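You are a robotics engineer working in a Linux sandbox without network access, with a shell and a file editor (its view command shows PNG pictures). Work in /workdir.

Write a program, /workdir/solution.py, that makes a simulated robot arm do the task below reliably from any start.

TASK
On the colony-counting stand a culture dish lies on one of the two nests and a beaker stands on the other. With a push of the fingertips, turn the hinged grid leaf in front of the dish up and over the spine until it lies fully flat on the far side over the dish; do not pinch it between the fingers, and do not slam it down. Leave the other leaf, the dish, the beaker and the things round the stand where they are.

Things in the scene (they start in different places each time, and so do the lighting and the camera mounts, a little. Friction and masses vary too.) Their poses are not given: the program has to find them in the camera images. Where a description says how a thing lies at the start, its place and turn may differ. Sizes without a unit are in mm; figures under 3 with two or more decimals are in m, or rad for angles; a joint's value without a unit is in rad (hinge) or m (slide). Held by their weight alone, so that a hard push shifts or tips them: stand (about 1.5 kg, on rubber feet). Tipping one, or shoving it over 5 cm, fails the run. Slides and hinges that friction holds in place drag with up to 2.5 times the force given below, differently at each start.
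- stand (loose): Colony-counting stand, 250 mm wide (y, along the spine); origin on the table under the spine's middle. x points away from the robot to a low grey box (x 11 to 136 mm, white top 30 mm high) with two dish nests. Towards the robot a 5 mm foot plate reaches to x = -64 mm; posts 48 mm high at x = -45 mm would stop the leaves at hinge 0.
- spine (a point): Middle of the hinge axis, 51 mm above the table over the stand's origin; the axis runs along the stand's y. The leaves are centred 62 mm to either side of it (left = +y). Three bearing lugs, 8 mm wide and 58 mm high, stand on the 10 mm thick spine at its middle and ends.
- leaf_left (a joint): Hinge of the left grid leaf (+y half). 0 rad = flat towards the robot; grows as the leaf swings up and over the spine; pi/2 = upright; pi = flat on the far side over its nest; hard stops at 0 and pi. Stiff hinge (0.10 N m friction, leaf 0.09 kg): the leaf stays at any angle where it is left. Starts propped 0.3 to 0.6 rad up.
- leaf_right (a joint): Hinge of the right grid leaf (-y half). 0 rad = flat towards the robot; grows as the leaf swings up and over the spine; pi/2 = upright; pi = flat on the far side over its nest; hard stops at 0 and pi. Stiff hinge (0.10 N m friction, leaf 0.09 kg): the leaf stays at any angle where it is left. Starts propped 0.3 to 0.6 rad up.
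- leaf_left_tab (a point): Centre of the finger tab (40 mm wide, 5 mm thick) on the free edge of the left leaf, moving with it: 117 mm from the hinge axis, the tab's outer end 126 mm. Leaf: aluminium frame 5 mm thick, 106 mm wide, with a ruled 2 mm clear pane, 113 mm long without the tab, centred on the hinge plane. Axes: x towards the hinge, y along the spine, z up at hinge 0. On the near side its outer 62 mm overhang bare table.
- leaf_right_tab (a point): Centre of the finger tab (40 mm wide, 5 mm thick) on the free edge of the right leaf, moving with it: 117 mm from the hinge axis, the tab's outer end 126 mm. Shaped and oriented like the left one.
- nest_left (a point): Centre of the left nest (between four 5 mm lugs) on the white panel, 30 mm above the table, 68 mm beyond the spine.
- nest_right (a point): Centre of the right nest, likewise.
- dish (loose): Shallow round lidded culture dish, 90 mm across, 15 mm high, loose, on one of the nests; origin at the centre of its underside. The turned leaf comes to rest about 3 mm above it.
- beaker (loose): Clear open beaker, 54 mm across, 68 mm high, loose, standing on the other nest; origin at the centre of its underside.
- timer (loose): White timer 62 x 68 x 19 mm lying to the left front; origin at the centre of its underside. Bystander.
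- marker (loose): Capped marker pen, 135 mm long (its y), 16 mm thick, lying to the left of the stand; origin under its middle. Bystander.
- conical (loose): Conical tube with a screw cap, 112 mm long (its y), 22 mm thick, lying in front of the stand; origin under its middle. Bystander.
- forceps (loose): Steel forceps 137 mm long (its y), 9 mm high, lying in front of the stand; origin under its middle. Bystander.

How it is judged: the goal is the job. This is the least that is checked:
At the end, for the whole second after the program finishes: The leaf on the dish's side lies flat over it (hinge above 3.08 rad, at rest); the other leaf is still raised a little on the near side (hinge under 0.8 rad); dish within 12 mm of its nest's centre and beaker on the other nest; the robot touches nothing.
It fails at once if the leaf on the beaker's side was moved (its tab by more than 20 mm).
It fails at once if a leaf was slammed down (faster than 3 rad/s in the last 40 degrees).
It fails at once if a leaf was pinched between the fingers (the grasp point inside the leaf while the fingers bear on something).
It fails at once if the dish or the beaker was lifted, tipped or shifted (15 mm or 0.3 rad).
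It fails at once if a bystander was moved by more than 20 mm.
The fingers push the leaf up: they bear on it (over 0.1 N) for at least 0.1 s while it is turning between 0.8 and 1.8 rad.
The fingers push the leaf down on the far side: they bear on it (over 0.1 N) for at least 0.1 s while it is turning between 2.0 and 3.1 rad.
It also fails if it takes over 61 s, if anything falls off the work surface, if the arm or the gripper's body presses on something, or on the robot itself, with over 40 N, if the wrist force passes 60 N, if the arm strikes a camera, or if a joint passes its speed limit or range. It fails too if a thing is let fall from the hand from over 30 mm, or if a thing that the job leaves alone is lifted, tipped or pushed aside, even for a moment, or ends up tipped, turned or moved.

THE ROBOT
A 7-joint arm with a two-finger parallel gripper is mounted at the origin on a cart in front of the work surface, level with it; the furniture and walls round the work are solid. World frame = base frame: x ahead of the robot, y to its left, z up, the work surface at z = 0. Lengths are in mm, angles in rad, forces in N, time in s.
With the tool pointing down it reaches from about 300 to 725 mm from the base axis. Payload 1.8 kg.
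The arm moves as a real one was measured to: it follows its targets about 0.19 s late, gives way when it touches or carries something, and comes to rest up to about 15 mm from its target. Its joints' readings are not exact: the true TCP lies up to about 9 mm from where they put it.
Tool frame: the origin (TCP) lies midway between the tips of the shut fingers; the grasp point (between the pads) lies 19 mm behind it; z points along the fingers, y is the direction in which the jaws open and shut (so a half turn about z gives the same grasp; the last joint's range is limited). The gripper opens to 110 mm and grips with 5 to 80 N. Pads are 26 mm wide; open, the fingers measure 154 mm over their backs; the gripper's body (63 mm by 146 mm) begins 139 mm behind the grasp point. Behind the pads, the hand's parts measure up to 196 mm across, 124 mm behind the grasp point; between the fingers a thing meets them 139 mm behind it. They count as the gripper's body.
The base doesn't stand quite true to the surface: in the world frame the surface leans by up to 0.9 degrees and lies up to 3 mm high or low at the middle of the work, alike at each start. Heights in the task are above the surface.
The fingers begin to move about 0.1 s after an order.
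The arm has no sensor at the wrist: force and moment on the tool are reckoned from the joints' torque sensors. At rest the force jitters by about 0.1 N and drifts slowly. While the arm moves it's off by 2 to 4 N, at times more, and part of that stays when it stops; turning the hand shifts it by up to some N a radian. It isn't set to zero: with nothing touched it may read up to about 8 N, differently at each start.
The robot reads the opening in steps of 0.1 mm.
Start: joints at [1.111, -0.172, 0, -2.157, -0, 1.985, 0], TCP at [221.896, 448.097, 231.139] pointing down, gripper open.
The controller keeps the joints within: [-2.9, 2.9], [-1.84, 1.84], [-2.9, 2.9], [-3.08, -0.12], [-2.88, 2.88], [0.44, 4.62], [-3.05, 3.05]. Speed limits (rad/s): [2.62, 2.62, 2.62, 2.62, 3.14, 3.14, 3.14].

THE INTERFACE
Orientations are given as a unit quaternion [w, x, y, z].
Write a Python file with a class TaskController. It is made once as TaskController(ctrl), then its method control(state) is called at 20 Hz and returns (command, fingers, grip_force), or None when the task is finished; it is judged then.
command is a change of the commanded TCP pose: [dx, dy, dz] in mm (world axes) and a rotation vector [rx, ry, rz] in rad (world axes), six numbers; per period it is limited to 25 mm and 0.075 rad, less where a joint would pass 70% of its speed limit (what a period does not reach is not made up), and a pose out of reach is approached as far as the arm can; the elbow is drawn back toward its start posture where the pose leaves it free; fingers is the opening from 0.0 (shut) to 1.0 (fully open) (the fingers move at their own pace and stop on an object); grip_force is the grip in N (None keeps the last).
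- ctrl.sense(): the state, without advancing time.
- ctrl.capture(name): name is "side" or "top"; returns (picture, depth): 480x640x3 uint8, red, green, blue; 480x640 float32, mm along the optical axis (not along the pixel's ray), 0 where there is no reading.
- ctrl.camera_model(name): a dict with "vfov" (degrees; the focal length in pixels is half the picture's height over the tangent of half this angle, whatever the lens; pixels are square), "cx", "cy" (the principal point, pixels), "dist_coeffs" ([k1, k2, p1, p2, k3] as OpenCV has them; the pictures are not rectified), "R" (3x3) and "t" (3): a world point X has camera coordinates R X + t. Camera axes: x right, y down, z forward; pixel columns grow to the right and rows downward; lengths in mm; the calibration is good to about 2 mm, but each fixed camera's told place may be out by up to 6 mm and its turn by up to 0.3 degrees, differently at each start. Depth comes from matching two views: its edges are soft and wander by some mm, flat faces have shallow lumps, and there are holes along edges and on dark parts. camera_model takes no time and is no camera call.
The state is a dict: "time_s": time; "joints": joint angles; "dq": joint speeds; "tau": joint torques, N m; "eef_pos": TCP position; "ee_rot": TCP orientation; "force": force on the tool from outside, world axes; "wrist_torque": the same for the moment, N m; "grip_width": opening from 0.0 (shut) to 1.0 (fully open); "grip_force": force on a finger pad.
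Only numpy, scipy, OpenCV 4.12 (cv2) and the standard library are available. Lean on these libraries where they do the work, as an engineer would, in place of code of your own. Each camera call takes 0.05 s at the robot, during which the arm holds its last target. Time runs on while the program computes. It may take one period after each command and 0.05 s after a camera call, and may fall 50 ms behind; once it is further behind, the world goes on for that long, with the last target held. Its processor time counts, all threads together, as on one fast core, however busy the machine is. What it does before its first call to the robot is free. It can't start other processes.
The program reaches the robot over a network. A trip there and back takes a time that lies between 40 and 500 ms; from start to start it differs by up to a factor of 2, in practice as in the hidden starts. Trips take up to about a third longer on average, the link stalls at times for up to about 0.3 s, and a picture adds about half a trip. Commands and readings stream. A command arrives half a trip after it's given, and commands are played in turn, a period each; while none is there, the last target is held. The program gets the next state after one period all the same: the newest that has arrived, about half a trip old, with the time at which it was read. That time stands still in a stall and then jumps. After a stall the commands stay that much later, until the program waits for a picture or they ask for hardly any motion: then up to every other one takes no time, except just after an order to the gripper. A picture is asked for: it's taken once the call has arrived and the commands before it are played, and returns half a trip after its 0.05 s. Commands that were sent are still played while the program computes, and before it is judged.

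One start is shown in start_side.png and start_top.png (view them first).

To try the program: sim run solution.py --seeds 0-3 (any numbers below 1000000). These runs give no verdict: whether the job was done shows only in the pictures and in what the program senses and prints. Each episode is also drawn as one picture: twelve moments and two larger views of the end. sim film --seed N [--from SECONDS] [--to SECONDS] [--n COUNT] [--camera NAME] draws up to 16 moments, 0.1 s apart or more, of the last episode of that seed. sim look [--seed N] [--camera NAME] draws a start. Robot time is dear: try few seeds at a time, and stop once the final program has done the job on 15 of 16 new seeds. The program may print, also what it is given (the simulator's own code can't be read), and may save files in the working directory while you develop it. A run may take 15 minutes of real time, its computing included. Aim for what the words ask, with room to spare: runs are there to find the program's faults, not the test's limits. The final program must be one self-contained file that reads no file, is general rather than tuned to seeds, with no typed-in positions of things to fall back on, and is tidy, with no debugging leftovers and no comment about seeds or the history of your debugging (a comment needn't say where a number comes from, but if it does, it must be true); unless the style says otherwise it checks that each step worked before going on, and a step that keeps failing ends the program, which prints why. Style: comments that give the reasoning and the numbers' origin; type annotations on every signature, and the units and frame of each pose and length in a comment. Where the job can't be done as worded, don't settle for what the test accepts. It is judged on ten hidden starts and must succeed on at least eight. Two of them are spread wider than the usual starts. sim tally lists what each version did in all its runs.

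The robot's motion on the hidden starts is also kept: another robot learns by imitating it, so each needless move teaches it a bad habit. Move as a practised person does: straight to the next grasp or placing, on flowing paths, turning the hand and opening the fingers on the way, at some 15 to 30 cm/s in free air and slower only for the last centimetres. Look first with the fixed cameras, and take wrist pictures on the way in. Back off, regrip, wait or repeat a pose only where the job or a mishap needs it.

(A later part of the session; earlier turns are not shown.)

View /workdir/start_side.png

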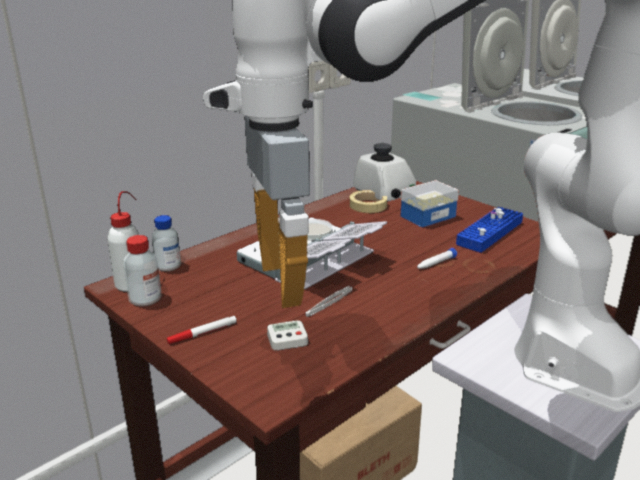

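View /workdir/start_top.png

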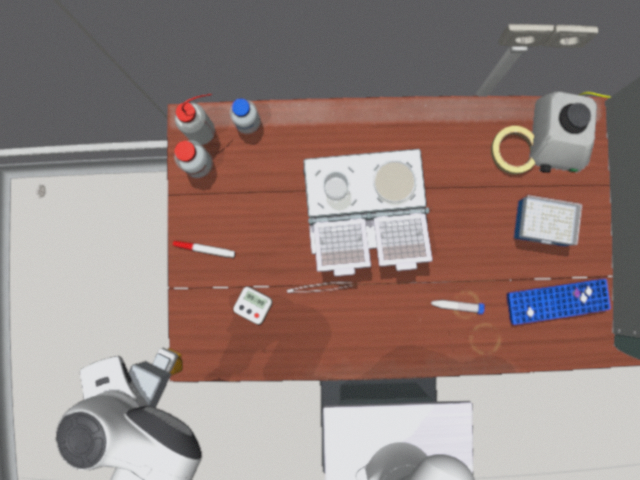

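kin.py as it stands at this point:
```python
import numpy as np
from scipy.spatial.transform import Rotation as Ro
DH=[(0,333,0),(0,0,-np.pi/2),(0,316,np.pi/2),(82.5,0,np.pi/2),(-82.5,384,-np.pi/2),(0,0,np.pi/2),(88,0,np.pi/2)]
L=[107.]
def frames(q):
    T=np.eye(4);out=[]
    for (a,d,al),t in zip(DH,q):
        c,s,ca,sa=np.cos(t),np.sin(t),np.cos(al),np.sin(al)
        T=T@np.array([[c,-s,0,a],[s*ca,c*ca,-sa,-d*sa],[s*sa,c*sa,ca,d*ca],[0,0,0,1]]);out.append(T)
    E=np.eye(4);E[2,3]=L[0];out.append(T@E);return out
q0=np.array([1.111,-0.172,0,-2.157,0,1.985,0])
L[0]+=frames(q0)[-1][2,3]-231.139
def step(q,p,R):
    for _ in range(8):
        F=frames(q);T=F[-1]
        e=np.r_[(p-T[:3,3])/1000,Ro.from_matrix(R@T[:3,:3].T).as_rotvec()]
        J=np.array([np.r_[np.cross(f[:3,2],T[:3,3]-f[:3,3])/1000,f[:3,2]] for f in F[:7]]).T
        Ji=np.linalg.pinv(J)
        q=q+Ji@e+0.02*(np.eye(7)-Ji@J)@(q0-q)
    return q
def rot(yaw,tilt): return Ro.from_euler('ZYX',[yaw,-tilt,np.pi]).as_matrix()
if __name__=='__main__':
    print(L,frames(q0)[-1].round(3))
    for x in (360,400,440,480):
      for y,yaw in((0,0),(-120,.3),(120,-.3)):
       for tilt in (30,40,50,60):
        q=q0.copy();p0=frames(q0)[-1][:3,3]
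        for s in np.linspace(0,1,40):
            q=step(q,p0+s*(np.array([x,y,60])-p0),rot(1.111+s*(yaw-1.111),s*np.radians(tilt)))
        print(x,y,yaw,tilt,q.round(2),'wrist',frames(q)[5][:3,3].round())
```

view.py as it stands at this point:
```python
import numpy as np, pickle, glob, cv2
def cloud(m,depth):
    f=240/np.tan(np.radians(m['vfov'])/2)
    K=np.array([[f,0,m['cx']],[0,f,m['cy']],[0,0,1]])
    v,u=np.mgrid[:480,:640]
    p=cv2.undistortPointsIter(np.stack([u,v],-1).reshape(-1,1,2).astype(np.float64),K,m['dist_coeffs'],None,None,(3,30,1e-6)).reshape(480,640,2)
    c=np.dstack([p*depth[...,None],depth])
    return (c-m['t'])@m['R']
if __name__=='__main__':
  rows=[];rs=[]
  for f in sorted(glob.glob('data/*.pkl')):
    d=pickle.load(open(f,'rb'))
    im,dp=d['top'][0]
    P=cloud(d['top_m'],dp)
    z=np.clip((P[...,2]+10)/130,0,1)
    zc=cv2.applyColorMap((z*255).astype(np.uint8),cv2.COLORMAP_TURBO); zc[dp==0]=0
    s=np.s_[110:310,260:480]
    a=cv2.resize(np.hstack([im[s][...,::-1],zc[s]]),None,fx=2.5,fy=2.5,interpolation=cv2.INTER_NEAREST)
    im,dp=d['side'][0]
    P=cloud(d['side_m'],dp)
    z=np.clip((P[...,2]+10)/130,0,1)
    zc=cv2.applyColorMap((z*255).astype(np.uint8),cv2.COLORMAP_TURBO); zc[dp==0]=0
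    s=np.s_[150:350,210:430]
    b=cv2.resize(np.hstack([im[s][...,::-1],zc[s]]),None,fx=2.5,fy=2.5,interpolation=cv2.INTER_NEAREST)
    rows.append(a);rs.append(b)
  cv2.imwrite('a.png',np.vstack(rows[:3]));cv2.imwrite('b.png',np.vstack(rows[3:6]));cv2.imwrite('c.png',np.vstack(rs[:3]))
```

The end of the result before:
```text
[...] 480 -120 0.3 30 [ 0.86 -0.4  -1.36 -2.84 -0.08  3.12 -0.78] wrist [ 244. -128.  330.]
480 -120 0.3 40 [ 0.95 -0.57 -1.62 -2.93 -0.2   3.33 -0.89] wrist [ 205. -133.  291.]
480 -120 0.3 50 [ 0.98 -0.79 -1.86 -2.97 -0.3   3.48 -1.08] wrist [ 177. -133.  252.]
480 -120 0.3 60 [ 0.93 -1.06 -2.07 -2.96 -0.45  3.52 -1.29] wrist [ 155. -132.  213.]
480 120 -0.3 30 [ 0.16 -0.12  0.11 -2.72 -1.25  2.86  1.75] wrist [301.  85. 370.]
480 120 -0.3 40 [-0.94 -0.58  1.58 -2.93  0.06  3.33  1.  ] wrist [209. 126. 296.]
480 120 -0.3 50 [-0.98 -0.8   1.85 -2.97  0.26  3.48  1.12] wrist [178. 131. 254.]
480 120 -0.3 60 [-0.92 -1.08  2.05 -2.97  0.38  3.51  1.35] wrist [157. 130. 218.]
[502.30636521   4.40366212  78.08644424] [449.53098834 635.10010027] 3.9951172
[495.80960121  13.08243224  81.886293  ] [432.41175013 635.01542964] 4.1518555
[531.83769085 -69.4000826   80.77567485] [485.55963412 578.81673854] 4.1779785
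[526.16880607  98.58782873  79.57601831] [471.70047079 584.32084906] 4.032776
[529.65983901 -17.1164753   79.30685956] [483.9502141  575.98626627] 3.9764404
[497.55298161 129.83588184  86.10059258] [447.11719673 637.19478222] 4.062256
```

```bash
cd /workdir; cat > part1.py <<'E'
"""Turn the grid leaf in front of the culture dish over the spine until it lies flat.

Plan: one picture from the top camera gives the stand's pose, the dish's side and the leaf's
angle. The shut fingertips scoop under the leaf's outer corner and follow an arc round the hinge
in one stroke. Where the stroke slows down, the side camera confirms that the leaf came along;
the fingertips then ease it onto its stop by feel, lift off, and a last picture checks the result.

Units: mm, rad, N, s. Frames:
  world  the robot's base: x ahead, y left, z up.
  stand  origin on the table under the spine's middle: x towards the nests, y along the spine.
  tool   origin at the TCP: z along the fingers, y the jaws' direction.
"""
from __future__ import annotations

from dataclasses import dataclass
from typing import Any, Generator, Optional

import cv2
import numpy as np
from scipy.interpolate import BSpline
from scipy.ndimage import gaussian_filter1d, map_coordinates
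from scipy.optimize import least_squares
from scipy.spatial.transform import Rotation, Slerp

# The stand, from the task's description (mm, stand frame).
HINGE_Z = 51.0
LEAF_Y = 62.0             # leaves and nests are centred this far to either side
LEAF_HALF_WIDTH = 53.0
LEAF_LENGTH = 113.0       # from the hinge, without the tab
LEAF_HALF_THICKNESS = 2.5
PANEL_X = (11.0, 136.0)
PANEL_HALF_WIDTH = 125.0
PANEL_Z = 30.0
NEST_X = 68.0
DISH_HEIGHT = 15.0
START_ANGLE = 0.45        # rad, the middle of the leaves' 0.3 to 0.6 at the start


class Failure(Exception):
    """A step cannot be done; the message says why."""


@dataclass(frozen=True)
class Stand:
    """The stand's pose and the side to work on."""

    origin: np.ndarray    # mm, world
    yaw: float            # rad, about world z
    side: int = 0         # +1: the dish is on the left nest, -1: on the right, 0: not yet known

    @property
    def rotation(self) -> Rotation:
        """Stand axes to world axes."""
        return Rotation.from_euler("z", self.yaw)

    def to_world(self, points: np.ndarray) -> np.ndarray:
        """Points (mm) from the stand frame to the world frame."""
        return points @ self.rotation.as_matrix().T + self.origin

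    def from_world(self, points: np.ndarray) -> np.ndarray:
        """Points (mm) from the world frame to the stand frame."""
        return (points - self.origin) @ self.rotation.as_matrix()


# ---------------------------------------------------------------------------------- seeing

class Camera:
    """A fixed camera: pixels to world points and back."""

    def __init__(self, model: dict[str, Any]) -> None:
        focal = 240.0 / np.tan(np.radians(model["vfov"]) / 2)   # pixels; 480 rows
        self.matrix = np.array([[focal, 0, model["cx"]], [0, focal, model["cy"]], [0, 0, 1.0]])
        self.distortion = np.asarray(model["dist_coeffs"], float)
        self.R = np.asarray(model["R"], float)                  # world to camera
        self.t = np.asarray(model["t"], float)                  # mm
        rows, cols = np.mgrid[:480, :640]
        pixels = np.dstack([cols, rows]).reshape(-1, 1, 2).astype(float)
        rays = cv2.undistortPoints(pixels, self.matrix, self.distortion).reshape(-1, 2)
        # Each pixel's ray in world axes, per mm of depth, and the camera's place (mm, world).
        self.rays = np.column_stack([rays, np.ones(len(rays))]) @ self.R
        self.place = -self.t @ self.R

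    def cloud(self, depth: np.ndarray) -> np.ndarray:
        """The points (N x 3, mm, world) that have a depth reading."""
        depth = depth.ravel()
        seen = depth > 0
        return self.place + self.rays[seen] * depth[seen, None]

    def sample(self, image: np.ndarray, points: np.ndarray) -> np.ndarray:
        """A one-channel image's values at points (... x 3, mm, world)."""
        pixels = cv2.projectPoints(points.reshape(-1, 3), cv2.Rodrigues(self.R)[0], self.t,
                                   self.matrix, self.distortion)[0].reshape(-1, 2)
        values = map_coordinates(image, pixels[:, ::-1].T, order=1, mode="nearest")
        return values.reshape(points.shape[:-1])


def level(points: np.ndarray) -> np.ndarray:
    """The points (mm, world) over the work area, with z turned into height above the table.

    The table lies within a few mm of z = 0, but the camera's depth is off by 10 mm or so, so
    the table's plane is fitted in a narrowing band round the commonest height.
    """
    radius = np.hypot(points[:, 0], points[:, 1])
    points = points[(points[:, 0] > 300) & (radius < 850) & (np.abs(points[:, 2] - 80) < 120)]
    if len(points) < 5000:
        raise Failure("the top camera does not see the table")
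    basis = np.column_stack([points[:, :2], np.ones(len(points))])
    few, heights = basis[::10], points[::10, 2]
    plane = np.array([0.0, 0.0, np.median(heights)])
    for band in (20.0, 12.0, 8.0, 8.0):
        near = np.abs(heights - few @ plane) < band
        plane = np.linalg.lstsq(few[near], heights[near], rcond=None)[0]
    return np.column_stack([points[:, :2], points[:, 2] - basis @ plane])


def match_stand(points: np.ndarray) -> Stand:
    """The stand's rough pose: its relief matched against the levelled points' height map."""
    cell, half = 5.0, 36    # mm per cell; the template reaches 180 mm from the origin
    corner = points[:, :2].min(axis=0) - cell * half
    index = ((points[:, :2] - corner) / cell).round().astype(int)
    shape = tuple(index.max(axis=0) + half + 1)
    flat = np.ravel_multi_index(index.T, shape)
    sums = np.bincount(flat, np.clip(points[:, 2], 0, 120), np.prod(shape))
    counts = np.bincount(flat, minlength=np.prod(shape))
    heights = (sums / np.maximum(counts, 1)).reshape(shape).astype(np.float32)

    gx, gy = np.mgrid[-half:half + 1, -half:half + 1] * cell
    best = (-1.0, 0.0, (0, 0))
    for yaw in np.arange(-0.9, 0.91, 0.06):    # the leaves always point roughly at the robot
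        x = gx * np.cos(yaw) + gy * np.sin(yaw)
        y = np.abs(gy * np.cos(yaw) - gx * np.sin(yaw))
        relief = PANEL_Z * ((x > 0) & (x < PANEL_X[1]) & (y < PANEL_HALF_WIDTH))
        leaves = ((x <= 0) & (x > -LEAF_LENGTH * np.cos(START_ANGLE))
                  & (np.abs(y - LEAF_Y) < LEAF_HALF_WIDTH))
        relief = np.where(leaves, HINGE_Z - x * np.tan(START_ANGLE), relief)
        scores = cv2.matchTemplate(heights, relief.astype(np.float32), cv2.TM_CCOEFF_NORMED)
        _, score, _, (col, row) = cv2.minMaxLoc(scores)
        if score > best[0]:
            best = (score, yaw, (row, col))
    score, yaw, place = best
    if score < 0.6:
        raise Failure(f"nothing on the table has the stand's shape (best match {score:.2f})")
    return Stand(np.append(corner + (np.array(place) + half) * cell, 0.0), yaw)


def fit_panel(camera: Camera, picture: np.ndarray, stand: Stand) -> Stand:
    """Refine the pose on the white panel's three free edges, which are sharper than the depth's."""
    white = picture.min(axis=2).astype(np.float32)    # high only where bright and colourless
    # Points along the far, left and right edges (mm, stand frame) with their outward normals.
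    along_x = np.linspace(PANEL_X[0] + 20, PANEL_X[1] - 12, 16)
    along_y = np.linspace(-PANEL_HALF_WIDTH + 12, PANEL_HALF_WIDTH - 12, 32)
    edge = np.array([(PANEL_X[1], y, PANEL_Z) for y in along_y]
                    + [(x, s * PANEL_HALF_WIDTH, PANEL_Z) for s in (1, -1) for x in along_x])
    normal = np.array([(1.0, 0, 0)] * len(along_y) + [(0, s, 0) for s in (1, -1) for _ in along_x])
    # How far each point moves outward per unit of x, y and yaw, and if the white stops short of
    # the box's rim all round.
    effect = np.column_stack([normal[:, :2], np.cross(edge, normal)[:, 2], np.ones(len(edge))])
    for reach in (18.0, 8.0):                         # mm searched to either side of each edge
        offsets = np.arange(-reach, reach + 0.1, 0.5)
        profiles = camera.sample(
            white, stand.to_world(edge[:, None] + offsets[:, None] * normal[:, None]))
        found = offsets[gaussian_filter1d(profiles, 2.0, axis=1, order=1).argmin(axis=1)]
        fit = least_squares(lambda p: effect @ p - found, np.zeros(4), loss="soft_l1",
                            x_scale=[1, 1, 0.01, 1])
        stand = Stand(stand.to_world(np.array([*fit.x[:2], 0.0])), stand.yaw + fit.x[2])
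    if np.mean(np.abs(fit.fun) < 2.0) < 0.6 or abs(fit.x[3]) > 6.0:
        raise Failure("the white panel's edges do not fit the stand's outline")
    return stand


def find_dish(local: np.ndarray) -> int:
    """The dish's side (+1 left, -1 right) from levelled points (mm, stand frame)."""
    rim, wall = {}, {}
    for side in (1, -1):
        radius = np.hypot(local[:, 0] - NEST_X, local[:, 1] - side * LEAF_Y)
        # Only the dish (radius 45) covers the ring outside the beaker (radius 27), and only the
        # beaker (68 high) reaches well above the dish's lid.
        ring, disc = local[(radius > 33) & (radius < 41), 2], local[radius < 33, 2]
        if min(len(ring), len(disc)) < 50:
            raise Failure("a nest is hidden from the top camera")
        rim[side] = np.median(ring)
        wall[side] = np.mean(disc > PANEL_Z + 2 * DISH_HEIGHT)
    side = 1 if wall[1] < wall[-1] else -1
    if wall[-side] - wall[side] < 0.1 and rim[side] - rim[-side] < DISH_HEIGHT / 3:
        raise Failure("the dish and the beaker cannot be told apart")
    return side


def leaf_angle(local: np.ndarray, side: int, low: float, high: float,
               slack: float) -> Optional[float]:
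    """The hinge angle (rad) of the leaf on `side`, or None if it is not between low and high.

    `local` are points in the stand frame (mm). Seen along the spine the leaf is a line, which
    may miss the hinge by `slack` (mm) because of the camera's errors.
    """
    strip = local[np.abs(local[:, 1] - side * LEAF_Y) < LEAF_HALF_WIDTH - 12]
    x, z = strip[:, 0], strip[:, 2] - HINGE_Z
    near = np.hypot(x, z) < LEAF_LENGTH + 15
    x, z = x[near], z[near]
    band = 5.0    # mm, about the depth's noise

    def on_leaf(angle: float) -> tuple[np.ndarray, np.ndarray]:
        """Distance from the hinge and from the leaf's plane (mm) of the points along the leaf."""
        along = z * np.sin(angle) - x * np.cos(angle)
        across = z * np.cos(angle) + x * np.sin(angle)
        keep = (along > 20) & (along < LEAF_LENGTH - 8)
        return along[keep], across[keep]

    best = (0, 0.0, 0.0)
    offsets = np.arange(-slack, slack + 0.1, 2.0)
    for angle in np.arange(low, high, 0.03):
        across = np.sort(on_leaf(angle)[1])
        votes = np.searchsorted(across, offsets + band) - np.searchsorted(across, offsets - band)
        best = max(best, (votes.max(), angle, offsets[votes.argmax()]))
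    votes, angle, offset = best
    if votes < 150:
        return None
    for _ in range(3):
        along, across = on_leaf(angle)
        inlier = np.abs(across - offset) < 1.6 * band
        if inlier.sum() < 150 or np.ptp(np.percentile(along[inlier], [5, 95])) < 50:
            return None    # a patch of something else, not a leaf's length
        slope, offset = np.polyfit(along[inlier], across[inlier], 1)
        angle += np.arctan(slope)
    # The outer part is what the fingers meet; with a trusted height its place there says more
    # than the slope alone.
    return float(angle)


def survey(camera: Camera, picture: np.ndarray, depth: np.ndarray) -> tuple[Stand, float]:
    """The stand, and the hinge angle (rad) of the leaf on the dish's side, from the top camera."""
    points = level(camera.cloud(depth))
    stand = fit_panel(camera, picture, match_stand(points))
    local = stand.from_world(points)
    side = find_dish(local)
    angle = leaf_angle(local, side, 0.1, 0.9, slack=8.0)
    if angle is None:
        raise Failure("the leaf in front of the dish is not seen propped on the near side")
    return Stand(stand.origin, stand.yaw, side), angle
E
cat > tp.py <<'E'
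from part1 import *
import pickle,glob,time
ims=[]
for f in sorted(glob.glob('data/*.pkl')):
    d=pickle.load(open(f,'rb'));cam=Camera(d['top_m'])
    for im,dp in d['top']:
        t=time.process_time();s,a=survey(cam,im,dp);t=time.process_time()-t
        pts=level(cam.cloud(dp));r=match_stand(pts);loc=s.from_world(pts)
        o=loc[(abs(loc[:,1]-s.side*62)<40)&(abs(np.hypot(loc[:,0],loc[:,2]-51)-90)<12)&(loc[:,0]<0)&(loc[:,2]>51)]
        pan=loc[(abs(loc[:,1])<12)&(abs(loc[:,0]-75)<45)]
        print(s.origin.round(1),round(s.yaw,3),s.side,round(a,3),'pos-angle',np.median(np.arctan2(o[:,2]-51-2,-o[:,0])).round(3),'panel',np.median(pan[:,2]).round(1),'|',r.origin.round(),round(r.yaw,2),round(t,3))
    # side camera
    sc=Camera(d['side_m']);sl=s.from_world(sc.cloud(d['side'][0][1]))
    big=[]
    for c,I in((cam,im),(sc,d['side'][0][0])):
        B=cv2.resize(I[...,::-1],None,fx=3,fy=3,interpolation=cv2.INTER_CUBIC)
        def dr(P):
            px=cv2.projectPoints(s.to_world(np.array(P,float)),cv2.Rodrigues(c.R)[0],c.t,c.matrix,c.distortion)[0].reshape(-1,2)*3+1
            cv2.polylines(B,[px.round().astype(np.int32)],True,(0,255,0));return px.mean(0)
        dr([(11,-125,30),(136,-125,30),(136,125,30),(11,125,30)])
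        dr([(-r*np.cos(a),s.side*62+y,51+r*np.sin(a)) for r,y in((0,-53),(113,-53),(113,-20),(126,-20),(126,20),(113,20),(113,53),(0,53))])
        m=dr([(0,-125,51),(0,125,51)]).astype(int)
        big.append(B[m[1]-220:m[1]+220,m[0]-250:m[0]+250])
    ims.append(np.vstack(big))
cv2.imwrite('a.png',np.vstack([np.hstack(ims[:3]),np.hstack(ims[3:6])]))
E
python3 tp.py
```

View /workdir/a.png

```text
[566.4  14.1   0. ] 0.269 -1 0.395 pos-angle 0.377 panel 30.4 | [565.   9.   0.] 0.24 0.293
[566.5  14.1   0. ] 0.269 -1 0.411 pos-angle 0.395 panel 29.9 | [565.   9.   0.] 0.24 0.191
[566.4  14.1   0. ] 0.269 -1 0.402 pos-angle 0.383 panel 29.8 | [565.  10.   0.] 0.24 0.199
[ 5.501e+02 -1.000e-01  0.000e+00] -0.246 -1 0.385 pos-angle 0.411 panel 31.9 | [550.  -2.   0.] -0.24 0.254
[ 5.501e+02 -2.000e-01  0.000e+00] -0.246 -1 0.409 pos-angle 0.418 panel 32.6 | [550.  -4.   0.] -0.24 0.063
[ 5.501e+02 -1.000e-01  0.000e+00] -0.246 -1 0.399 pos-angle 0.407 panel 32.7 | [550.  -2.   0.] -0.24 0.067
[590.6 -70.5   0. ] 0.051 -1 0.533 pos-angle 0.533 panel 31.5 | [595. -74.   0.] 0.06 0.255
[590.7 -70.6   0. ] 0.052 -1 0.549 pos-angle 0.528 panel 31.3 | [590. -75.   0.] 0.06 0.064
[590.7 -70.4   0. ] 0.051 -1 0.578 pos-angle 0.546 panel 29.5 | [595. -75.   0.] 0.06 0.062
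[586.5  82.6   0. ] -0.293 -1 0.529 pos-angle 0.521 panel 29.7 | [590.  84.   0.] -0.24 0.254
[586.4  82.7   0. ] -0.293 -1 0.515 pos-angle 0.512 panel 30.7 | [585.  85.   0.] -0.24 0.194
[586.4  82.7   0. ] -0.292 -1 0.458 pos-angle 0.505 panel 30.8 | [585.  83.   0.] -0.24 0.18
[588.8 -32.8   0. ] -0.255 -1 0.585 pos-angle 0.627 panel 29.7 | [595. -37.   0.] -0.24 0.27
[588.8 -32.8   0. ] -0.255 -1 0.61 pos-angle 0.624 panel 28.6 | [595. -37.   0.] -0.24 0.192
[588.8 -32.8   0. ] -0.256 -1 0.592 pos-angle 0.622 panel 31.3 | [595. -39.   0.] -0.24 0.195
[552.  158.7   0. ] -0.133 1 0.6 pos-angle 0.602 panel 31.2 | [555. 158.   0.] -0.12 0.267
[552.  158.8   0. ] -0.133 1 0.577 pos-angle 0.601 panel 30.8 | [555. 160.   0.] -0.12 0.075
[552.  158.7   0. ] -0.132 1 0.603 pos-angle 0.608 panel 32.5 | [560. 160.   0.] -0.12 0.068
```

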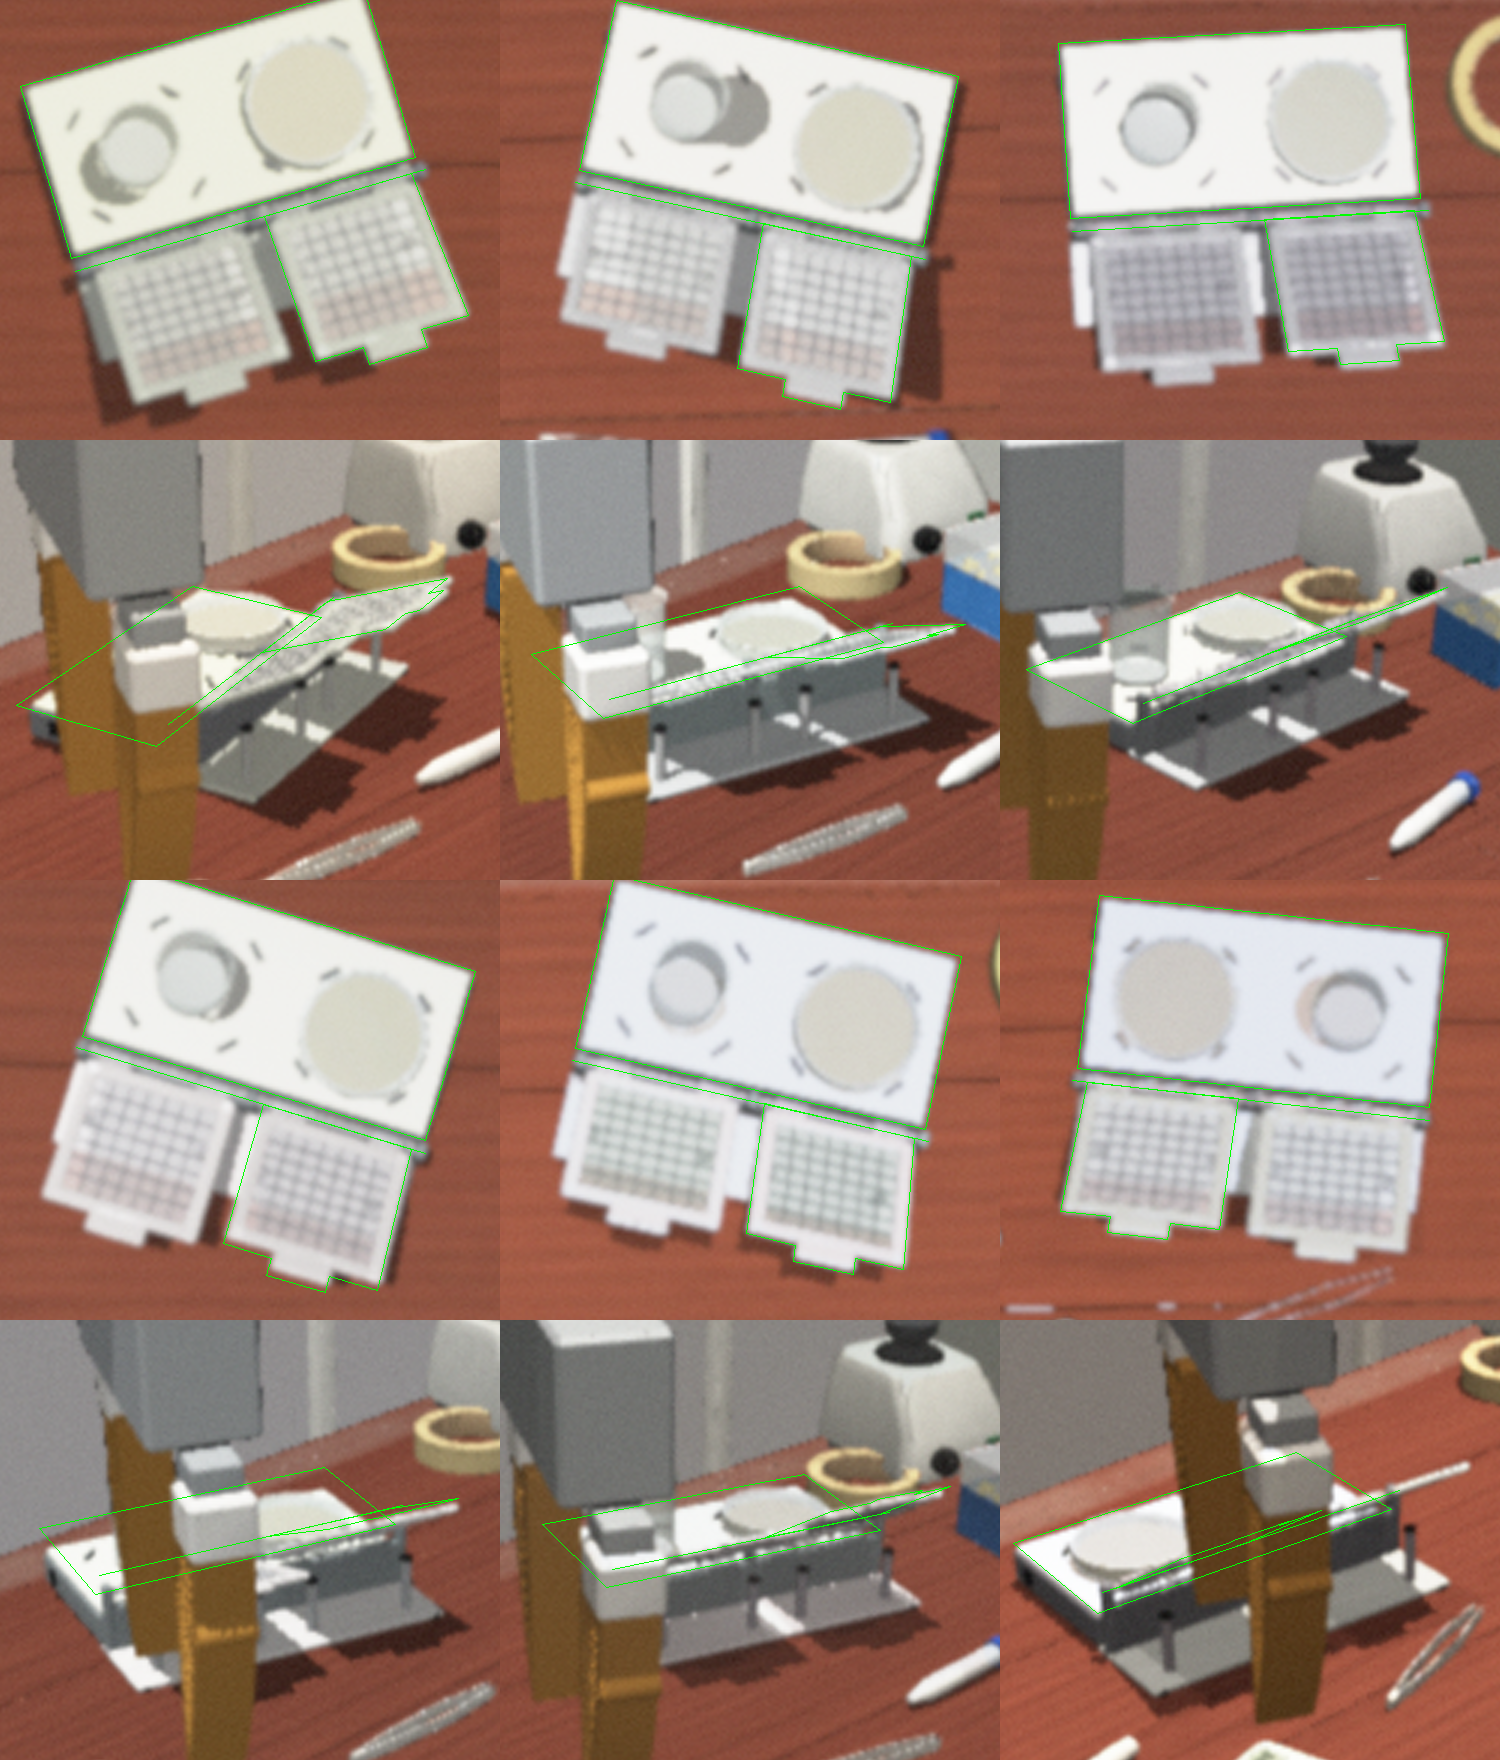

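```bash
cd /workdir; python3 - <<'E'
s=open('part1.py').read()
s=s.replace('''    # The outer part is what the fingers meet; with a trusted height its place there says more
    # than the slope alone.
    return float(angle)
''','''    return float(angle)
''')
s=s.replace('''def survey(camera''','''def leaf_angle_from_above(local: np.ndarray, side: int) -> float:
    """The leaf's hinge angle (rad) from the top camera's levelled points (mm, stand frame).

    Levelled heights can be trusted, so where the leaf's outer part lies is a steadier measure
    than its slope, which the depth's lumps upset.
    """
    x, z = local[:, 0], local[:, 2] - HINGE_Z
    outer = ((np.abs(local[:, 1] - side * LEAF_Y) < LEAF_HALF_WIDTH - 12)
             & (np.abs(np.hypot(x, z) - (LEAF_LENGTH - 23)) < 12) & (z > -15))
    if outer.sum() < 40:
        raise Failure("the top camera does not see the leaf in front of the dish")
    # Measured from straight up, so that the angle does not wrap at either stop.
    face = np.pi / 2 + np.median(np.arctan2(x[outer], z[outer]))
    return float(face - np.sign(np.cos(face)) * LEAF_HALF_THICKNESS / LEAF_LENGTH)


def survey(camera''')
s=s.replace('''    angle = leaf_angle(local, side, 0.1, 0.9, slack=8.0)
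    if angle is None:
        raise Failure("the leaf in front of the dish is not seen propped on the near side")
    return Stand(stand.origin, stand.yaw, side), angle
''','''    return Stand(stand.origin, stand.yaw, side), leaf_angle_from_above(local, side)
''')
open('part1.py','w').write(s)
E
cat > part2.py <<'E'


# -------------------------------------------------------------------------------- planning

PERIOD = 0.05             # s
UP = np.array([0.0, 0.0, 1.0])
WRIST_BEHIND_TCP = 348.0  # mm along the fingers, from the start pose and the arm's dimensions

# The hook. A hand leaning straight at the robot would fold the elbow past its limit, so it leans
# outward, past the leaf's outer corner. The margins allow for the camera's and the arm's errors.
HOOK_TILT = np.radians(55)     # from the vertical: flat enough to lift the edge, not to shove it
HOOK_RADIUS = 92.0             # mm along the leaf: 21 inside its free edge
HOOK_INSET = 14.0              # mm inside its outer side edge; the tip's upper corner leads by 7
HOOK_DEPTH = 36.0              # mm under its plane: the sloping finger clears the edge by about 10
WRIST_RADIUS = 360.0           # mm from the base axis, where the elbow is well inside its range
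# The press.
PRESS_TILT = np.radians(28)    # towards the base, so that the tips lead and stay within reach
PRESS_RADIUS = 100.0           # mm from the hinge
PAUSE_ANGLE = 2.80             # rad round the hinge, where the TCP ends its stroke, 33 mm up

FREE_SPEED = 280.0             # mm/s
HOOK_SPEED = 90.0              # mm/s
ARC_SPEED = 140.0              # mm/s: 1.4 rad/s of the leaf, under half of what counts as a slam
TURN_SPEED = 0.9               # rad/s of the hand
ACCELERATION = 550.0           # mm/s^2, along and across the path


@dataclass(frozen=True)
class Path:
    """TCP poses in the world frame, one per period."""

    points: np.ndarray    # N x 3, mm
    turns: Rotation       # N, tool axes to world axes


def ease(value: np.ndarray, start: float, end: float) -> np.ndarray:
    """Rises smoothly from 0 to 1 as `value` goes from start to end."""
    u = np.clip((value - start) / (end - start), 0, 1)
    return u * u * (3 - 2 * u)


def spline(controls: np.ndarray, count: int = 600) -> np.ndarray:
    """Points (mm) from the first control point to the last, rounding the corners between."""
    degree = min(3, len(controls) - 1)
    knots = np.r_[np.zeros(degree), np.linspace(0, 1, len(controls) - degree + 1), np.ones(degree)]
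    return BSpline(knots, controls, degree)(np.linspace(0, 1, count))


def length_along(points: np.ndarray) -> np.ndarray:
    """The distance (mm) along a polyline to each of its points."""
    return np.r_[0.0, np.cumsum(np.linalg.norm(np.diff(points, axis=0), axis=1))]


def timed(points: np.ndarray, turns: Rotation, limit: np.ndarray | float) -> Path:
    """Close-set poses (mm, world) run through from rest to rest, no faster than `limit` (mm/s)."""
    along = length_along(points)
    step = np.diff(along)
    bend = np.linalg.norm(np.gradient(np.gradient(points, along, axis=0), along, axis=0), axis=1)
    twist = (turns[1:] * turns[:-1].inv()).magnitude() / step    # rad/mm
    speed = np.minimum(limit, np.sqrt(ACCELERATION / (bend + 1e-9)))
    speed[1:] = np.minimum(speed[1:], TURN_SPEED / (twist + 1e-9))
    speed[[0, -1]] = 0.0
    # No faster than can be gained since, or shed before, any slower point.
    gain = 2 * ACCELERATION * along
    speed = np.sqrt(np.maximum(0, np.minimum(
        np.minimum.accumulate(speed ** 2 - gain) + gain,
        np.minimum.accumulate((speed ** 2 + gain)[::-1])[::-1] - gain)))
    time = np.r_[0.0, np.cumsum(2 * step / (speed[1:] + speed[:-1]))]
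    ticks = np.linspace(0, time[-1], int(np.ceil(time[-1] / PERIOD)) + 1)[1:]
    return Path(np.column_stack([np.interp(ticks, time, axis) for axis in points.T]),
                Slerp(time, turns)(ticks))


def on_arc(stand: Stand, angle: np.ndarray, radius: np.ndarray, out: np.ndarray) -> np.ndarray:
    """World points (mm) at an angle (rad) and a radius (mm) round the hinge, `out` mm from the
    spine's middle towards the dish's side."""
    return stand.to_world(np.stack(np.broadcast_arrays(
        -radius * np.cos(angle), stand.side * out, HINGE_Z + radius * np.sin(angle)), axis=-1))


def hook_lean(stand: Stand, hook: np.ndarray) -> np.ndarray:
    """The level direction (world) in which the hand leans with its TCP at `hook` (mm, world):
    between the leaf's free edge and its outer side, whichever suits the arm's reach best."""
    azimuth = np.radians(np.arange(40, 86))
    leans = stand.rotation.apply(
        np.column_stack([-np.cos(azimuth), stand.side * np.sin(azimuth), 0 * azimuth]))
    wrists = hook + leans * WRIST_BEHIND_TCP * np.sin(HOOK_TILT)
    return leans[np.argmin(np.abs(np.linalg.norm(wrists[:, :2], axis=1) - WRIST_RADIUS))]


def plan_stroke(stand: Stand, angle: float, start: np.ndarray, start_turn: Rotation) -> Path:
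    """One movement from `start` (mm, world) under the leaf, which stands at `angle` (rad), and
    on round the hinge until the leaf is nearly flat."""
    first = angle - np.arctan2(HOOK_DEPTH, HOOK_RADIUS)
    angles = np.linspace(first, PAUSE_ANGLE, max(3, int((PAUSE_ANGLE - first) / 0.15)))
    # Once the leaf is steep and rests on the tips, they drift in from the corner to its middle.
    drift = ease(angles, max(first, 0.9), max(first + 0.3, 2.4))
    arc = on_arc(stand, angles, PRESS_RADIUS, LEAF_Y + (LEAF_HALF_WIDTH - HOOK_INSET) * (1 - drift))
    hook = arc[0]
    lean = hook_lean(stand, hook)
    # Down beside the corner, then in under it.
    scoop = [hook + lean * out + UP * up for out, up in ((100, 170), (70, 25), (35, 0), (10, -2))]
    points = spline(np.array([start, *scoop, *arc]))
    along = length_along(points)
    at_hook = along[np.argmin(np.linalg.norm(points - hook, axis=1))]

    # The jaws' direction lies level at the hook, which keeps the wide hand clear of the table.
    # Of the two such turns, half a turn apart, the one nearer the start is taken.
    heading = np.arctan2(lean[1], lean[0])
    hook_tilt = np.cross(UP, lean) * HOOK_TILT    # rotation vectors from pointing down
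    end = arc[-1] * [1, 1, 0]
    press_tilt = np.cross(end / np.linalg.norm(end), UP) * PRESS_TILT
    down = min((Rotation.from_euler("ZX", [heading + flip, np.pi]) for flip in (0, np.pi)),
               key=lambda turn: (turn * start_turn.inv()).magnitude())
    keys = Rotation.concatenate([start_turn, Rotation.from_rotvec(hook_tilt) * down,
                                 Rotation.from_rotvec(press_tilt) * down])
    arc_length = along[-1] - at_hook
    stage = (ease(along, -0.2 * at_hook, at_hook - 40) - ease(along[0], -0.2 * at_hook, at_hook - 40))
    stage = stage / stage[-1] + ease(along, at_hook + 0.15 * arc_length, at_hook + 0.85 * arc_length)
    turns = Slerp([0, 1, 2], keys)(stage)

    limit = np.interp(along, [at_hook - 130, at_hook - 30, at_hook + 20, at_hook + 60],
                      [FREE_SPEED, HOOK_SPEED, HOOK_SPEED, ARC_SPEED])
    return timed(points, turns, limit)
E
cat > off.py <<'E'
import sys
exec(open('part1.py').read()+open('part2.py').read()) if len(sys.argv)<2 else exec(open('solution.py').read())
import kin
# shut fingers + hand as points
def box(hx,hy,zs,n=5):
    o=[]
    for z in zs:
        a,b=hx(z),hy(z)
        for u in np.linspace(-1,1,n):
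            o+= [(a*u,b,-z),(a*u,-b,-z),(a,b*u,-z),(-a,b*u,-z)]
    return np.array(o)
FIN=box(lambda z:13,lambda z:min(22,4+z*.25),np.arange(0,130,2.),7)
HAND=np.vstack([box(lambda z:32,lambda z:98,np.arange(130,240,15.),9),box(lambda z:55,lambda z:55,np.arange(240,400,20.))])
def leafd(P,th,side):
    r=-P[:,0]*np.cos(th)+(P[:,2]-51)*np.sin(th); n=P[:,0]*np.sin(th)+(P[:,2]-51)*np.cos(th); y=abs(P[:,1]-side*62)
    f=lambda L,w:np.linalg.norm(np.maximum(0,np.c_[abs(r-L/2)-L/2,y-w,abs(n)-2.5]),axis=1)
    return np.minimum(f(113,53),f(126,20))
def simleaf(path,st,th,err):
    ths=[];g=99;bad=False
    for p,R in zip(path.points,path.turns.as_matrix()):
        P=st.from_world(FIN@R.T+p)+err
        y=abs(P[:,1]-st.side*62);r=np.hypot(P[:,0],P[:,2]-51)
        m=((y<53)&(r<113))|((y<20)&(r<126))
        if m.any():
            a=np.pi/2+np.arctan2(P[m,0],P[m,2]-51)+2.5/r[m]
            if a.min()>th: bad=True
            elif not bad: th=max(th,a.max())
        ths.append(th);g=min(g,leafd(st.from_world(p-19*R[:,2])[None]+err,th,st.side)[0])
    return np.array(ths),g,bad
s0=np.array([221.9,448.1,231.1]);R0=Rotation.from_matrix(kin.rot(1.111,0))
lo=np.array([-2.9,-1.84,-2.9,-3.08,-2.88,.44,-3.05]);hi=np.array([2.9,1.84,2.9,-.12,2.88,4.62,3.05]);vm=np.array([2.62]*4+[3.14]*3)
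rng=np.random.default_rng(0)
for x in (520,620):
 for y in (-110,30,190):
  for yaw in (-.42,.42):
   for side in (1,-1):
    th=rng.choice([.3,.6]);st=Stand(np.array([x,y,0.]),yaw,side)
    pa=plan_stroke(st,th,s0,R0);q=kin.q0.copy();Q=[q];cl=[];ot=99;hz=999
    for p,R in zip(pa.points,pa.turns.as_matrix()):
        q=kin.step(q,p,R);Q.append(q)
        P=st.from_world(np.vstack([FIN,HAND])@R.T+p);ot=min(ot,leafd(P,.6,-side).min());hz=min(hz,P[len(FIN):,2].min());cl.append(leafd(P,th,side).min())
    Q=np.array(Q);mg=np.minimum(Q-lo,hi-Q).min(0);v=(abs(np.diff(Q,axis=0))/.05/vm).max(0)
    t,g,b=simleaf(pa,st,th,0);ok=0
    for e in np.array(np.meshgrid(*[[-11,11]]*3)).reshape(3,-1).T:
        tt,gg,bb=simleaf(pa,st,th,e);ok+=(not bb) and tt[-1]>2.6;g=min(g,gg)
    print(x,y,yaw,side,th,f'T{len(t)*.05:.1f} jm{mg.min():.2f}({mg.argmin()+1}) v{v.max():.2f}({v.argmax()+1}) other{ot:.0f} handz{hz:.0f} tipz{pa.points[:,2].min():.0f} end{t[-1]:.2f} w{np.diff(t).max()/.05:.1f} g{g:.0f} ok{ok}',Q[-1].round(1))
E
python3 off.py
```

```text
520 -110 -0.42 1 0.6 T5.0 jm0.54(4) v1.03(5) other59 handz121 tipz72 end2.84 w1.3 g14 ok7 [ 0.1  0.1 -0.2 -2.4  0.2  3.1 -2.3]
520 -110 -0.42 -1 0.6 T6.0 jm-0.10(4) v0.98(5) other69 handz121 tipz72 end2.85 w1.4 g14 ok7 [ 0.2  0.1 -0.5 -2.5  0.3  3.1 -1.2]
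520 -110 0.42 1 0.6 T5.2 jm0.23(4) v1.02(5) other85 handz121 tipz72 end2.86 w1.4 g8 ok7 [ 1.   0.  -1.  -2.6  0.1  3.1 -2.1]
520 -110 0.42 -1 0.3 T6.7 jm0.15(4) v0.71(1) other61 handz91 tipz42 end2.85 w1.4 g13 ok7 [ 1.6 -0.6 -1.8 -2.3 -1.4  2.7 -0.4]
520 30 -0.42 1 0.3 T5.0 jm0.54(4) v0.69(5) other59 handz91 tipz42 end2.84 w1.4 g13 ok7 [ 0.3  0.1 -0.2 -2.5  0.2  3.1 -2.1]
520 30 -0.42 -1 0.3 T5.8 jm-0.04(4) v0.72(5) other76 handz91 tipz42 end2.85 w1.4 g8 ok7 [ 0.6  0.  -0.7 -2.6  0.1  3.1 -1.2]
520 30 0.42 1 0.3 T5.2 jm0.33(4) v1.10(5) other73 handz91 tipz42 end2.85 w1.4 g10 ok7 [ 0.8  0.  -0.5 -2.6  0.2  3.1 -2.2]
520 30 0.42 -1 0.3 T6.2 jm0.12(4) v1.02(5) other59 handz91 tipz42 end2.84 w1.4 g13 ok7 [ 0.4  0.1 -0.4 -2.5  0.3  3.1 -1.3]
520 190 -0.42 1 0.3 T4.9 jm0.66(4) v0.59(5) other64 handz91 tipz42 end2.86 w1.3 g13 ok7 [ 0.3  0.2  0.  -2.4 -0.   3.  -1.7]
520 190 -0.42 -1 0.6 T5.1 jm-0.07(4) v0.56(5) other94 handz121 tipz72 end2.86 w1.4 g9 ok7 [ 0.7  0.  -0.5 -2.6  0.1  3.1 -1. ]
520 190 0.42 1 0.6 T4.9 jm0.18(4) v1.08(3) other61 handz121 tipz72 end2.85 w1.4 g15 ok7 [ 0.7  0.2 -0.2 -2.4  0.2  3.1  0.6]
520 190 0.42 -1 0.6 T5.4 jm0.12(4) v0.90(3) other60 handz121 tipz72 end2.84 w1.3 g14 ok7 [ 0.5  0.2 -0.2 -2.4  0.2  3.1 -1. ]
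620 -110 -0.42 1 0.6 T5.2 jm0.82(4) v0.75(5) other58 handz121 tipz72 end2.84 w1.3 g14 ok7 [-0.2  0.4  0.1 -2.1 -0.1  3.  -2.1]
620 -110 -0.42 -1 0.6 T6.0 jm-0.11(4) v0.88(1) other67 handz121 tipz72 end2.85 w1.5 g15 ok7 [ 1.7 -0.8 -1.9 -2.1 -1.4  2.5  0.2]
620 -110 0.42 1 0.6 T5.2 jm0.34(4) v1.14(5) other84 handz121 tipz72 end2.86 w1.4 g9 ok7 [-0.   0.2 -0.  -2.3  0.   3.  -2.2]
620 -110 0.42 -1 0.6 T6.6 jm0.26(2) v0.45(4) other61 handz121 tipz72 end2.85 w1.3 g15 ok7 [ 1.8 -1.  -1.9 -1.9 -1.4  2.4 -0.4]
620 30 -0.42 1 0.6 T5.0 jm0.87(4) v0.63(7) other59 handz121 tipz72 end2.84 w1.3 g14 ok7 [-0.   0.4  0.1 -2.1 -0.1  3.  -1.9]
620 30 -0.42 -1 0.6 T5.6 jm-0.01(4) v1.24(1) other80 handz121 tipz72 end2.86 w1.4 g12 ok7 [ 1.8 -0.8 -1.9 -2.2 -1.4  2.6  0. ]
620 30 0.42 1 0.6 T5.2 jm0.34(4) v1.08(5) other77 handz121 tipz72 end2.85 w1.5 g14 ok7 [ 0.1  0.3  0.1 -2.3 -0.1  3.  -2.3]
620 30 0.42 -1 0.6 T6.1 jm0.26(4) v0.40(2) other59 handz121 tipz72 end2.84 w1.3 g15 ok7 [ 2.  -0.9 -1.9 -2.  -1.4  2.4 -0.2]
620 190 -0.42 1 0.3 T5.1 jm0.83(2) v0.44(7) other63 handz91 tipz42 end2.85 w1.4 g13 ok7 [ 0.2  0.4  0.1 -2.  -0.1  2.9 -1.6]
620 190 -0.42 -1 0.6 T5.2 jm0.09(4) v1.00(3) other92 handz121 tipz72 end2.86 w1.4 g8 ok7 [ 2.  -0.8 -1.9 -2.1 -1.4  2.5  0. ]
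620 190 0.42 1 0.6 T5.0 jm0.27(4) v1.05(5) other64 handz121 tipz72 end2.85 w1.4 g14 ok7 [ 0.7  0.4 -0.3 -2.1  0.4  2.9  0.4]
620 190 0.42 -1 0.3 T5.8 jm0.24(4) v0.46(5) other59 handz91 tipz42 end2.84 w1.4 g13 ok7 [ 2.3 -1.  -1.9 -1.9 -1.5  2.4 -0.1]
```

```bash
cd /workdir; python3 - <<'E'
s=open('part2.py').read()
s=s.replace("HOOK_TILT = np.radians(55) ","HOOK_TILT = np.radians(50) ").replace("HOOK_DEPTH = 36.0","HOOK_DEPTH = 37.0").replace("WRIST_RADIUS = 360.0","WRIST_RADIUS = 400.0")
s=s.replace("PRESS_TILT = np.radians(28) ","PRESS_TILT = np.radians(22) ")
s=s.replace('''    end = arc[-1] * [1, 1, 0]
    press_tilt = np.cross(end / np.linalg.norm(end), UP) * PRESS_TILT
''','''    end = arc[-1] * [1, 1, 0]
    press_lean = Rotation.from_euler("z", -stand.side * PRESS_AZIMUTH).apply(-end / np.linalg.norm(end))
    press_tilt = np.cross(UP, press_lean) * PRESS_TILT
''')
s=s.replace("PRESS_RADIUS = 100.0","PRESS_AZIMUTH = np.radians(60)\nPRESS_RADIUS = 100.0")
s=s.replace('''    points = spline(np.array([start, *scoop, *arc]))''','''    # The way there bows out round the base, to keep the elbow open.
    middle = (start + scoop[0]) / 2
    middle[:2] *= max(1.0, PASS_RADIUS / np.linalg.norm(middle[:2]))
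    points = spline(np.array([start, middle, *scoop, *arc]))''')
s=s.replace("# The press.","PASS_RADIUS = 500.0\n# The press.")
open('part2.py','w').write(s)
E
python3 off.py
```

```text
520 -110 -0.42 1 0.6 T5.0 jm0.58(4) v0.33(7) other99 handz130 tipz71 end2.85 w1.4 g13 ok7 [ 0.4  0.3 -0.4 -2.1 -0.4  2.5 -1.7]
520 -110 -0.42 -1 0.6 T6.2 jm0.20(4) v0.34(1) other99 handz130 tipz71 end2.87 w1.5 g12 ok7 [ 1.4 -0.9 -1.8 -2.1 -0.7  2.4 -0.8]
520 -110 0.42 1 0.6 T5.2 jm0.21(4) v0.33(4) other99 handz130 tipz71 end2.88 w1.4 g8 ok7 [ 0.6  0.2 -0.4 -2.3 -0.5  2.5 -1.6]
520 -110 0.42 -1 0.3 T6.8 jm0.39(4) v0.31(3) other82 handz101 tipz41 end2.85 w1.4 g13 ok7 [ 1.6 -1.  -1.8 -2.  -0.8  2.3 -1. ]
520 30 -0.42 1 0.3 T5.0 jm0.88(4) v0.24(7) other99 handz101 tipz41 end2.85 w1.3 g13 ok7 [ 0.5  0.3 -0.3 -2.1 -0.4  2.4 -1.5]
520 30 -0.42 -1 0.3 T6.0 jm0.18(4) v0.33(1) other99 handz101 tipz41 end2.88 w1.4 g8 ok7 [ 1.5 -0.8 -1.7 -2.2 -0.6  2.4 -0.9]
520 30 0.42 1 0.3 T5.1 jm0.45(4) v0.29(4) other99 handz101 tipz41 end2.88 w1.4 g8 ok7 [ 0.7  0.2 -0.3 -2.2 -0.5  2.5 -1.4]
520 30 0.42 -1 0.3 T6.3 jm0.36(4) v0.31(3) other82 handz100 tipz41 end2.85 w1.3 g13 ok7 [ 1.8 -0.9 -1.8 -2.1 -0.8  2.3 -0.8]
520 190 -0.42 1 0.3 T4.8 jm0.92(4) v0.36(4) other89 handz101 tipz41 end2.84 w1.3 g13 ok7 [ 0.6  0.4 -0.2 -2.  -0.4  2.4 -1.3]
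520 190 -0.42 -1 0.6 T5.2 jm-0.03(4) v0.49(1) other99 handz130 tipz71 end2.88 w1.4 g8 ok7 [ 1.8 -0.7 -1.8 -2.2 -0.6  2.5 -0.7]
520 190 0.42 1 0.6 T5.0 jm0.46(4) v0.33(7) other99 handz130 tipz71 end2.86 w1.5 g14 ok7 [ 0.7  0.3 -0.1 -2.  -0.5  2.4 -1.7]
520 190 0.42 -1 0.6 T5.5 jm0.30(4) v0.40(1) other99 handz130 tipz71 end2.85 w1.4 g13 ok7 [ 2.1 -0.9 -1.8 -2.  -0.8  2.3 -0.5]
620 -110 -0.42 1 0.6 T5.2 jm0.85(4) v0.33(7) other99 handz130 tipz71 end2.85 w1.4 g13 ok7 [ 0.2  0.6 -0.2 -1.6 -0.3  2.3 -1.8]
620 -110 -0.42 -1 0.6 T6.1 jm0.18(4) v0.38(1) other99 handz130 tipz71 end2.86 w1.5 g14 ok7 [ 1.7 -1.1 -1.8 -1.7 -0.8  2.2 -0.5]
620 -110 0.42 1 0.6 T5.3 jm0.46(4) v0.34(5) other99 handz130 tipz71 end2.88 w1.4 g8 ok7 [ 0.4  0.4 -0.3 -1.9 -0.4  2.4 -1.7]
620 -110 0.42 -1 0.6 T6.6 jm0.33(2) v0.37(4) other96 handz130 tipz71 end2.85 w1.3 g13 ok7 [ 1.9 -1.2 -1.8 -1.6 -0.9  2.1 -1. ]
620 30 -0.42 1 0.6 T4.9 jm0.92(4) v0.24(7) other99 handz130 tipz71 end2.85 w1.4 g13 ok7 [ 0.4  0.5 -0.2 -1.7 -0.3  2.3 -1.6]
620 30 -0.42 -1 0.6 T5.8 jm0.26(4) v0.35(1) other99 handz130 tipz71 end2.88 w1.4 g9 ok7 [ 1.8 -1.  -1.8 -1.8 -0.8  2.2 -0.7]
620 30 0.42 1 0.6 T5.1 jm0.46(4) v0.36(7) other99 handz130 tipz71 end2.87 w1.5 g12 ok7 [ 0.5  0.4 -0.2 -1.8 -0.4  2.4 -1.8]
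620 30 0.42 -1 0.6 T6.2 jm0.44(4) v0.33(3) other99 handz130 tipz71 end2.85 w1.3 g13 ok7 [ 2.1 -1.2 -1.8 -1.6 -0.9  2.1 -0.8]
620 190 -0.42 1 0.3 T5.0 jm0.91(2) v0.43(4) other91 handz101 tipz41 end2.84 w1.3 g13 ok7 [ 0.5  0.6 -0.1 -1.5 -0.4  2.3 -1.4]
620 190 -0.42 -1 0.6 T5.2 jm0.24(4) v0.43(3) other99 handz130 tipz71 end2.88 w1.4 g8 ok7 [ 2.1 -1.  -1.8 -1.8 -0.8  2.2 -0.6]
620 190 0.42 1 0.6 T5.0 jm0.33(4) v0.82(7) other99 handz130 tipz71 end2.86 w1.3 g13 ok7 [ 0.9  0.6 -0.5 -1.6 -0.1  2.3  0.9]
620 190 0.42 -1 0.3 T5.9 jm0.39(4) v0.41(3) other99 handz101 tipz41 end2.85 w1.4 g13 ok7 [ 2.3 -1.2 -1.8 -1.5 -0.9  2.1 -0.6]
```

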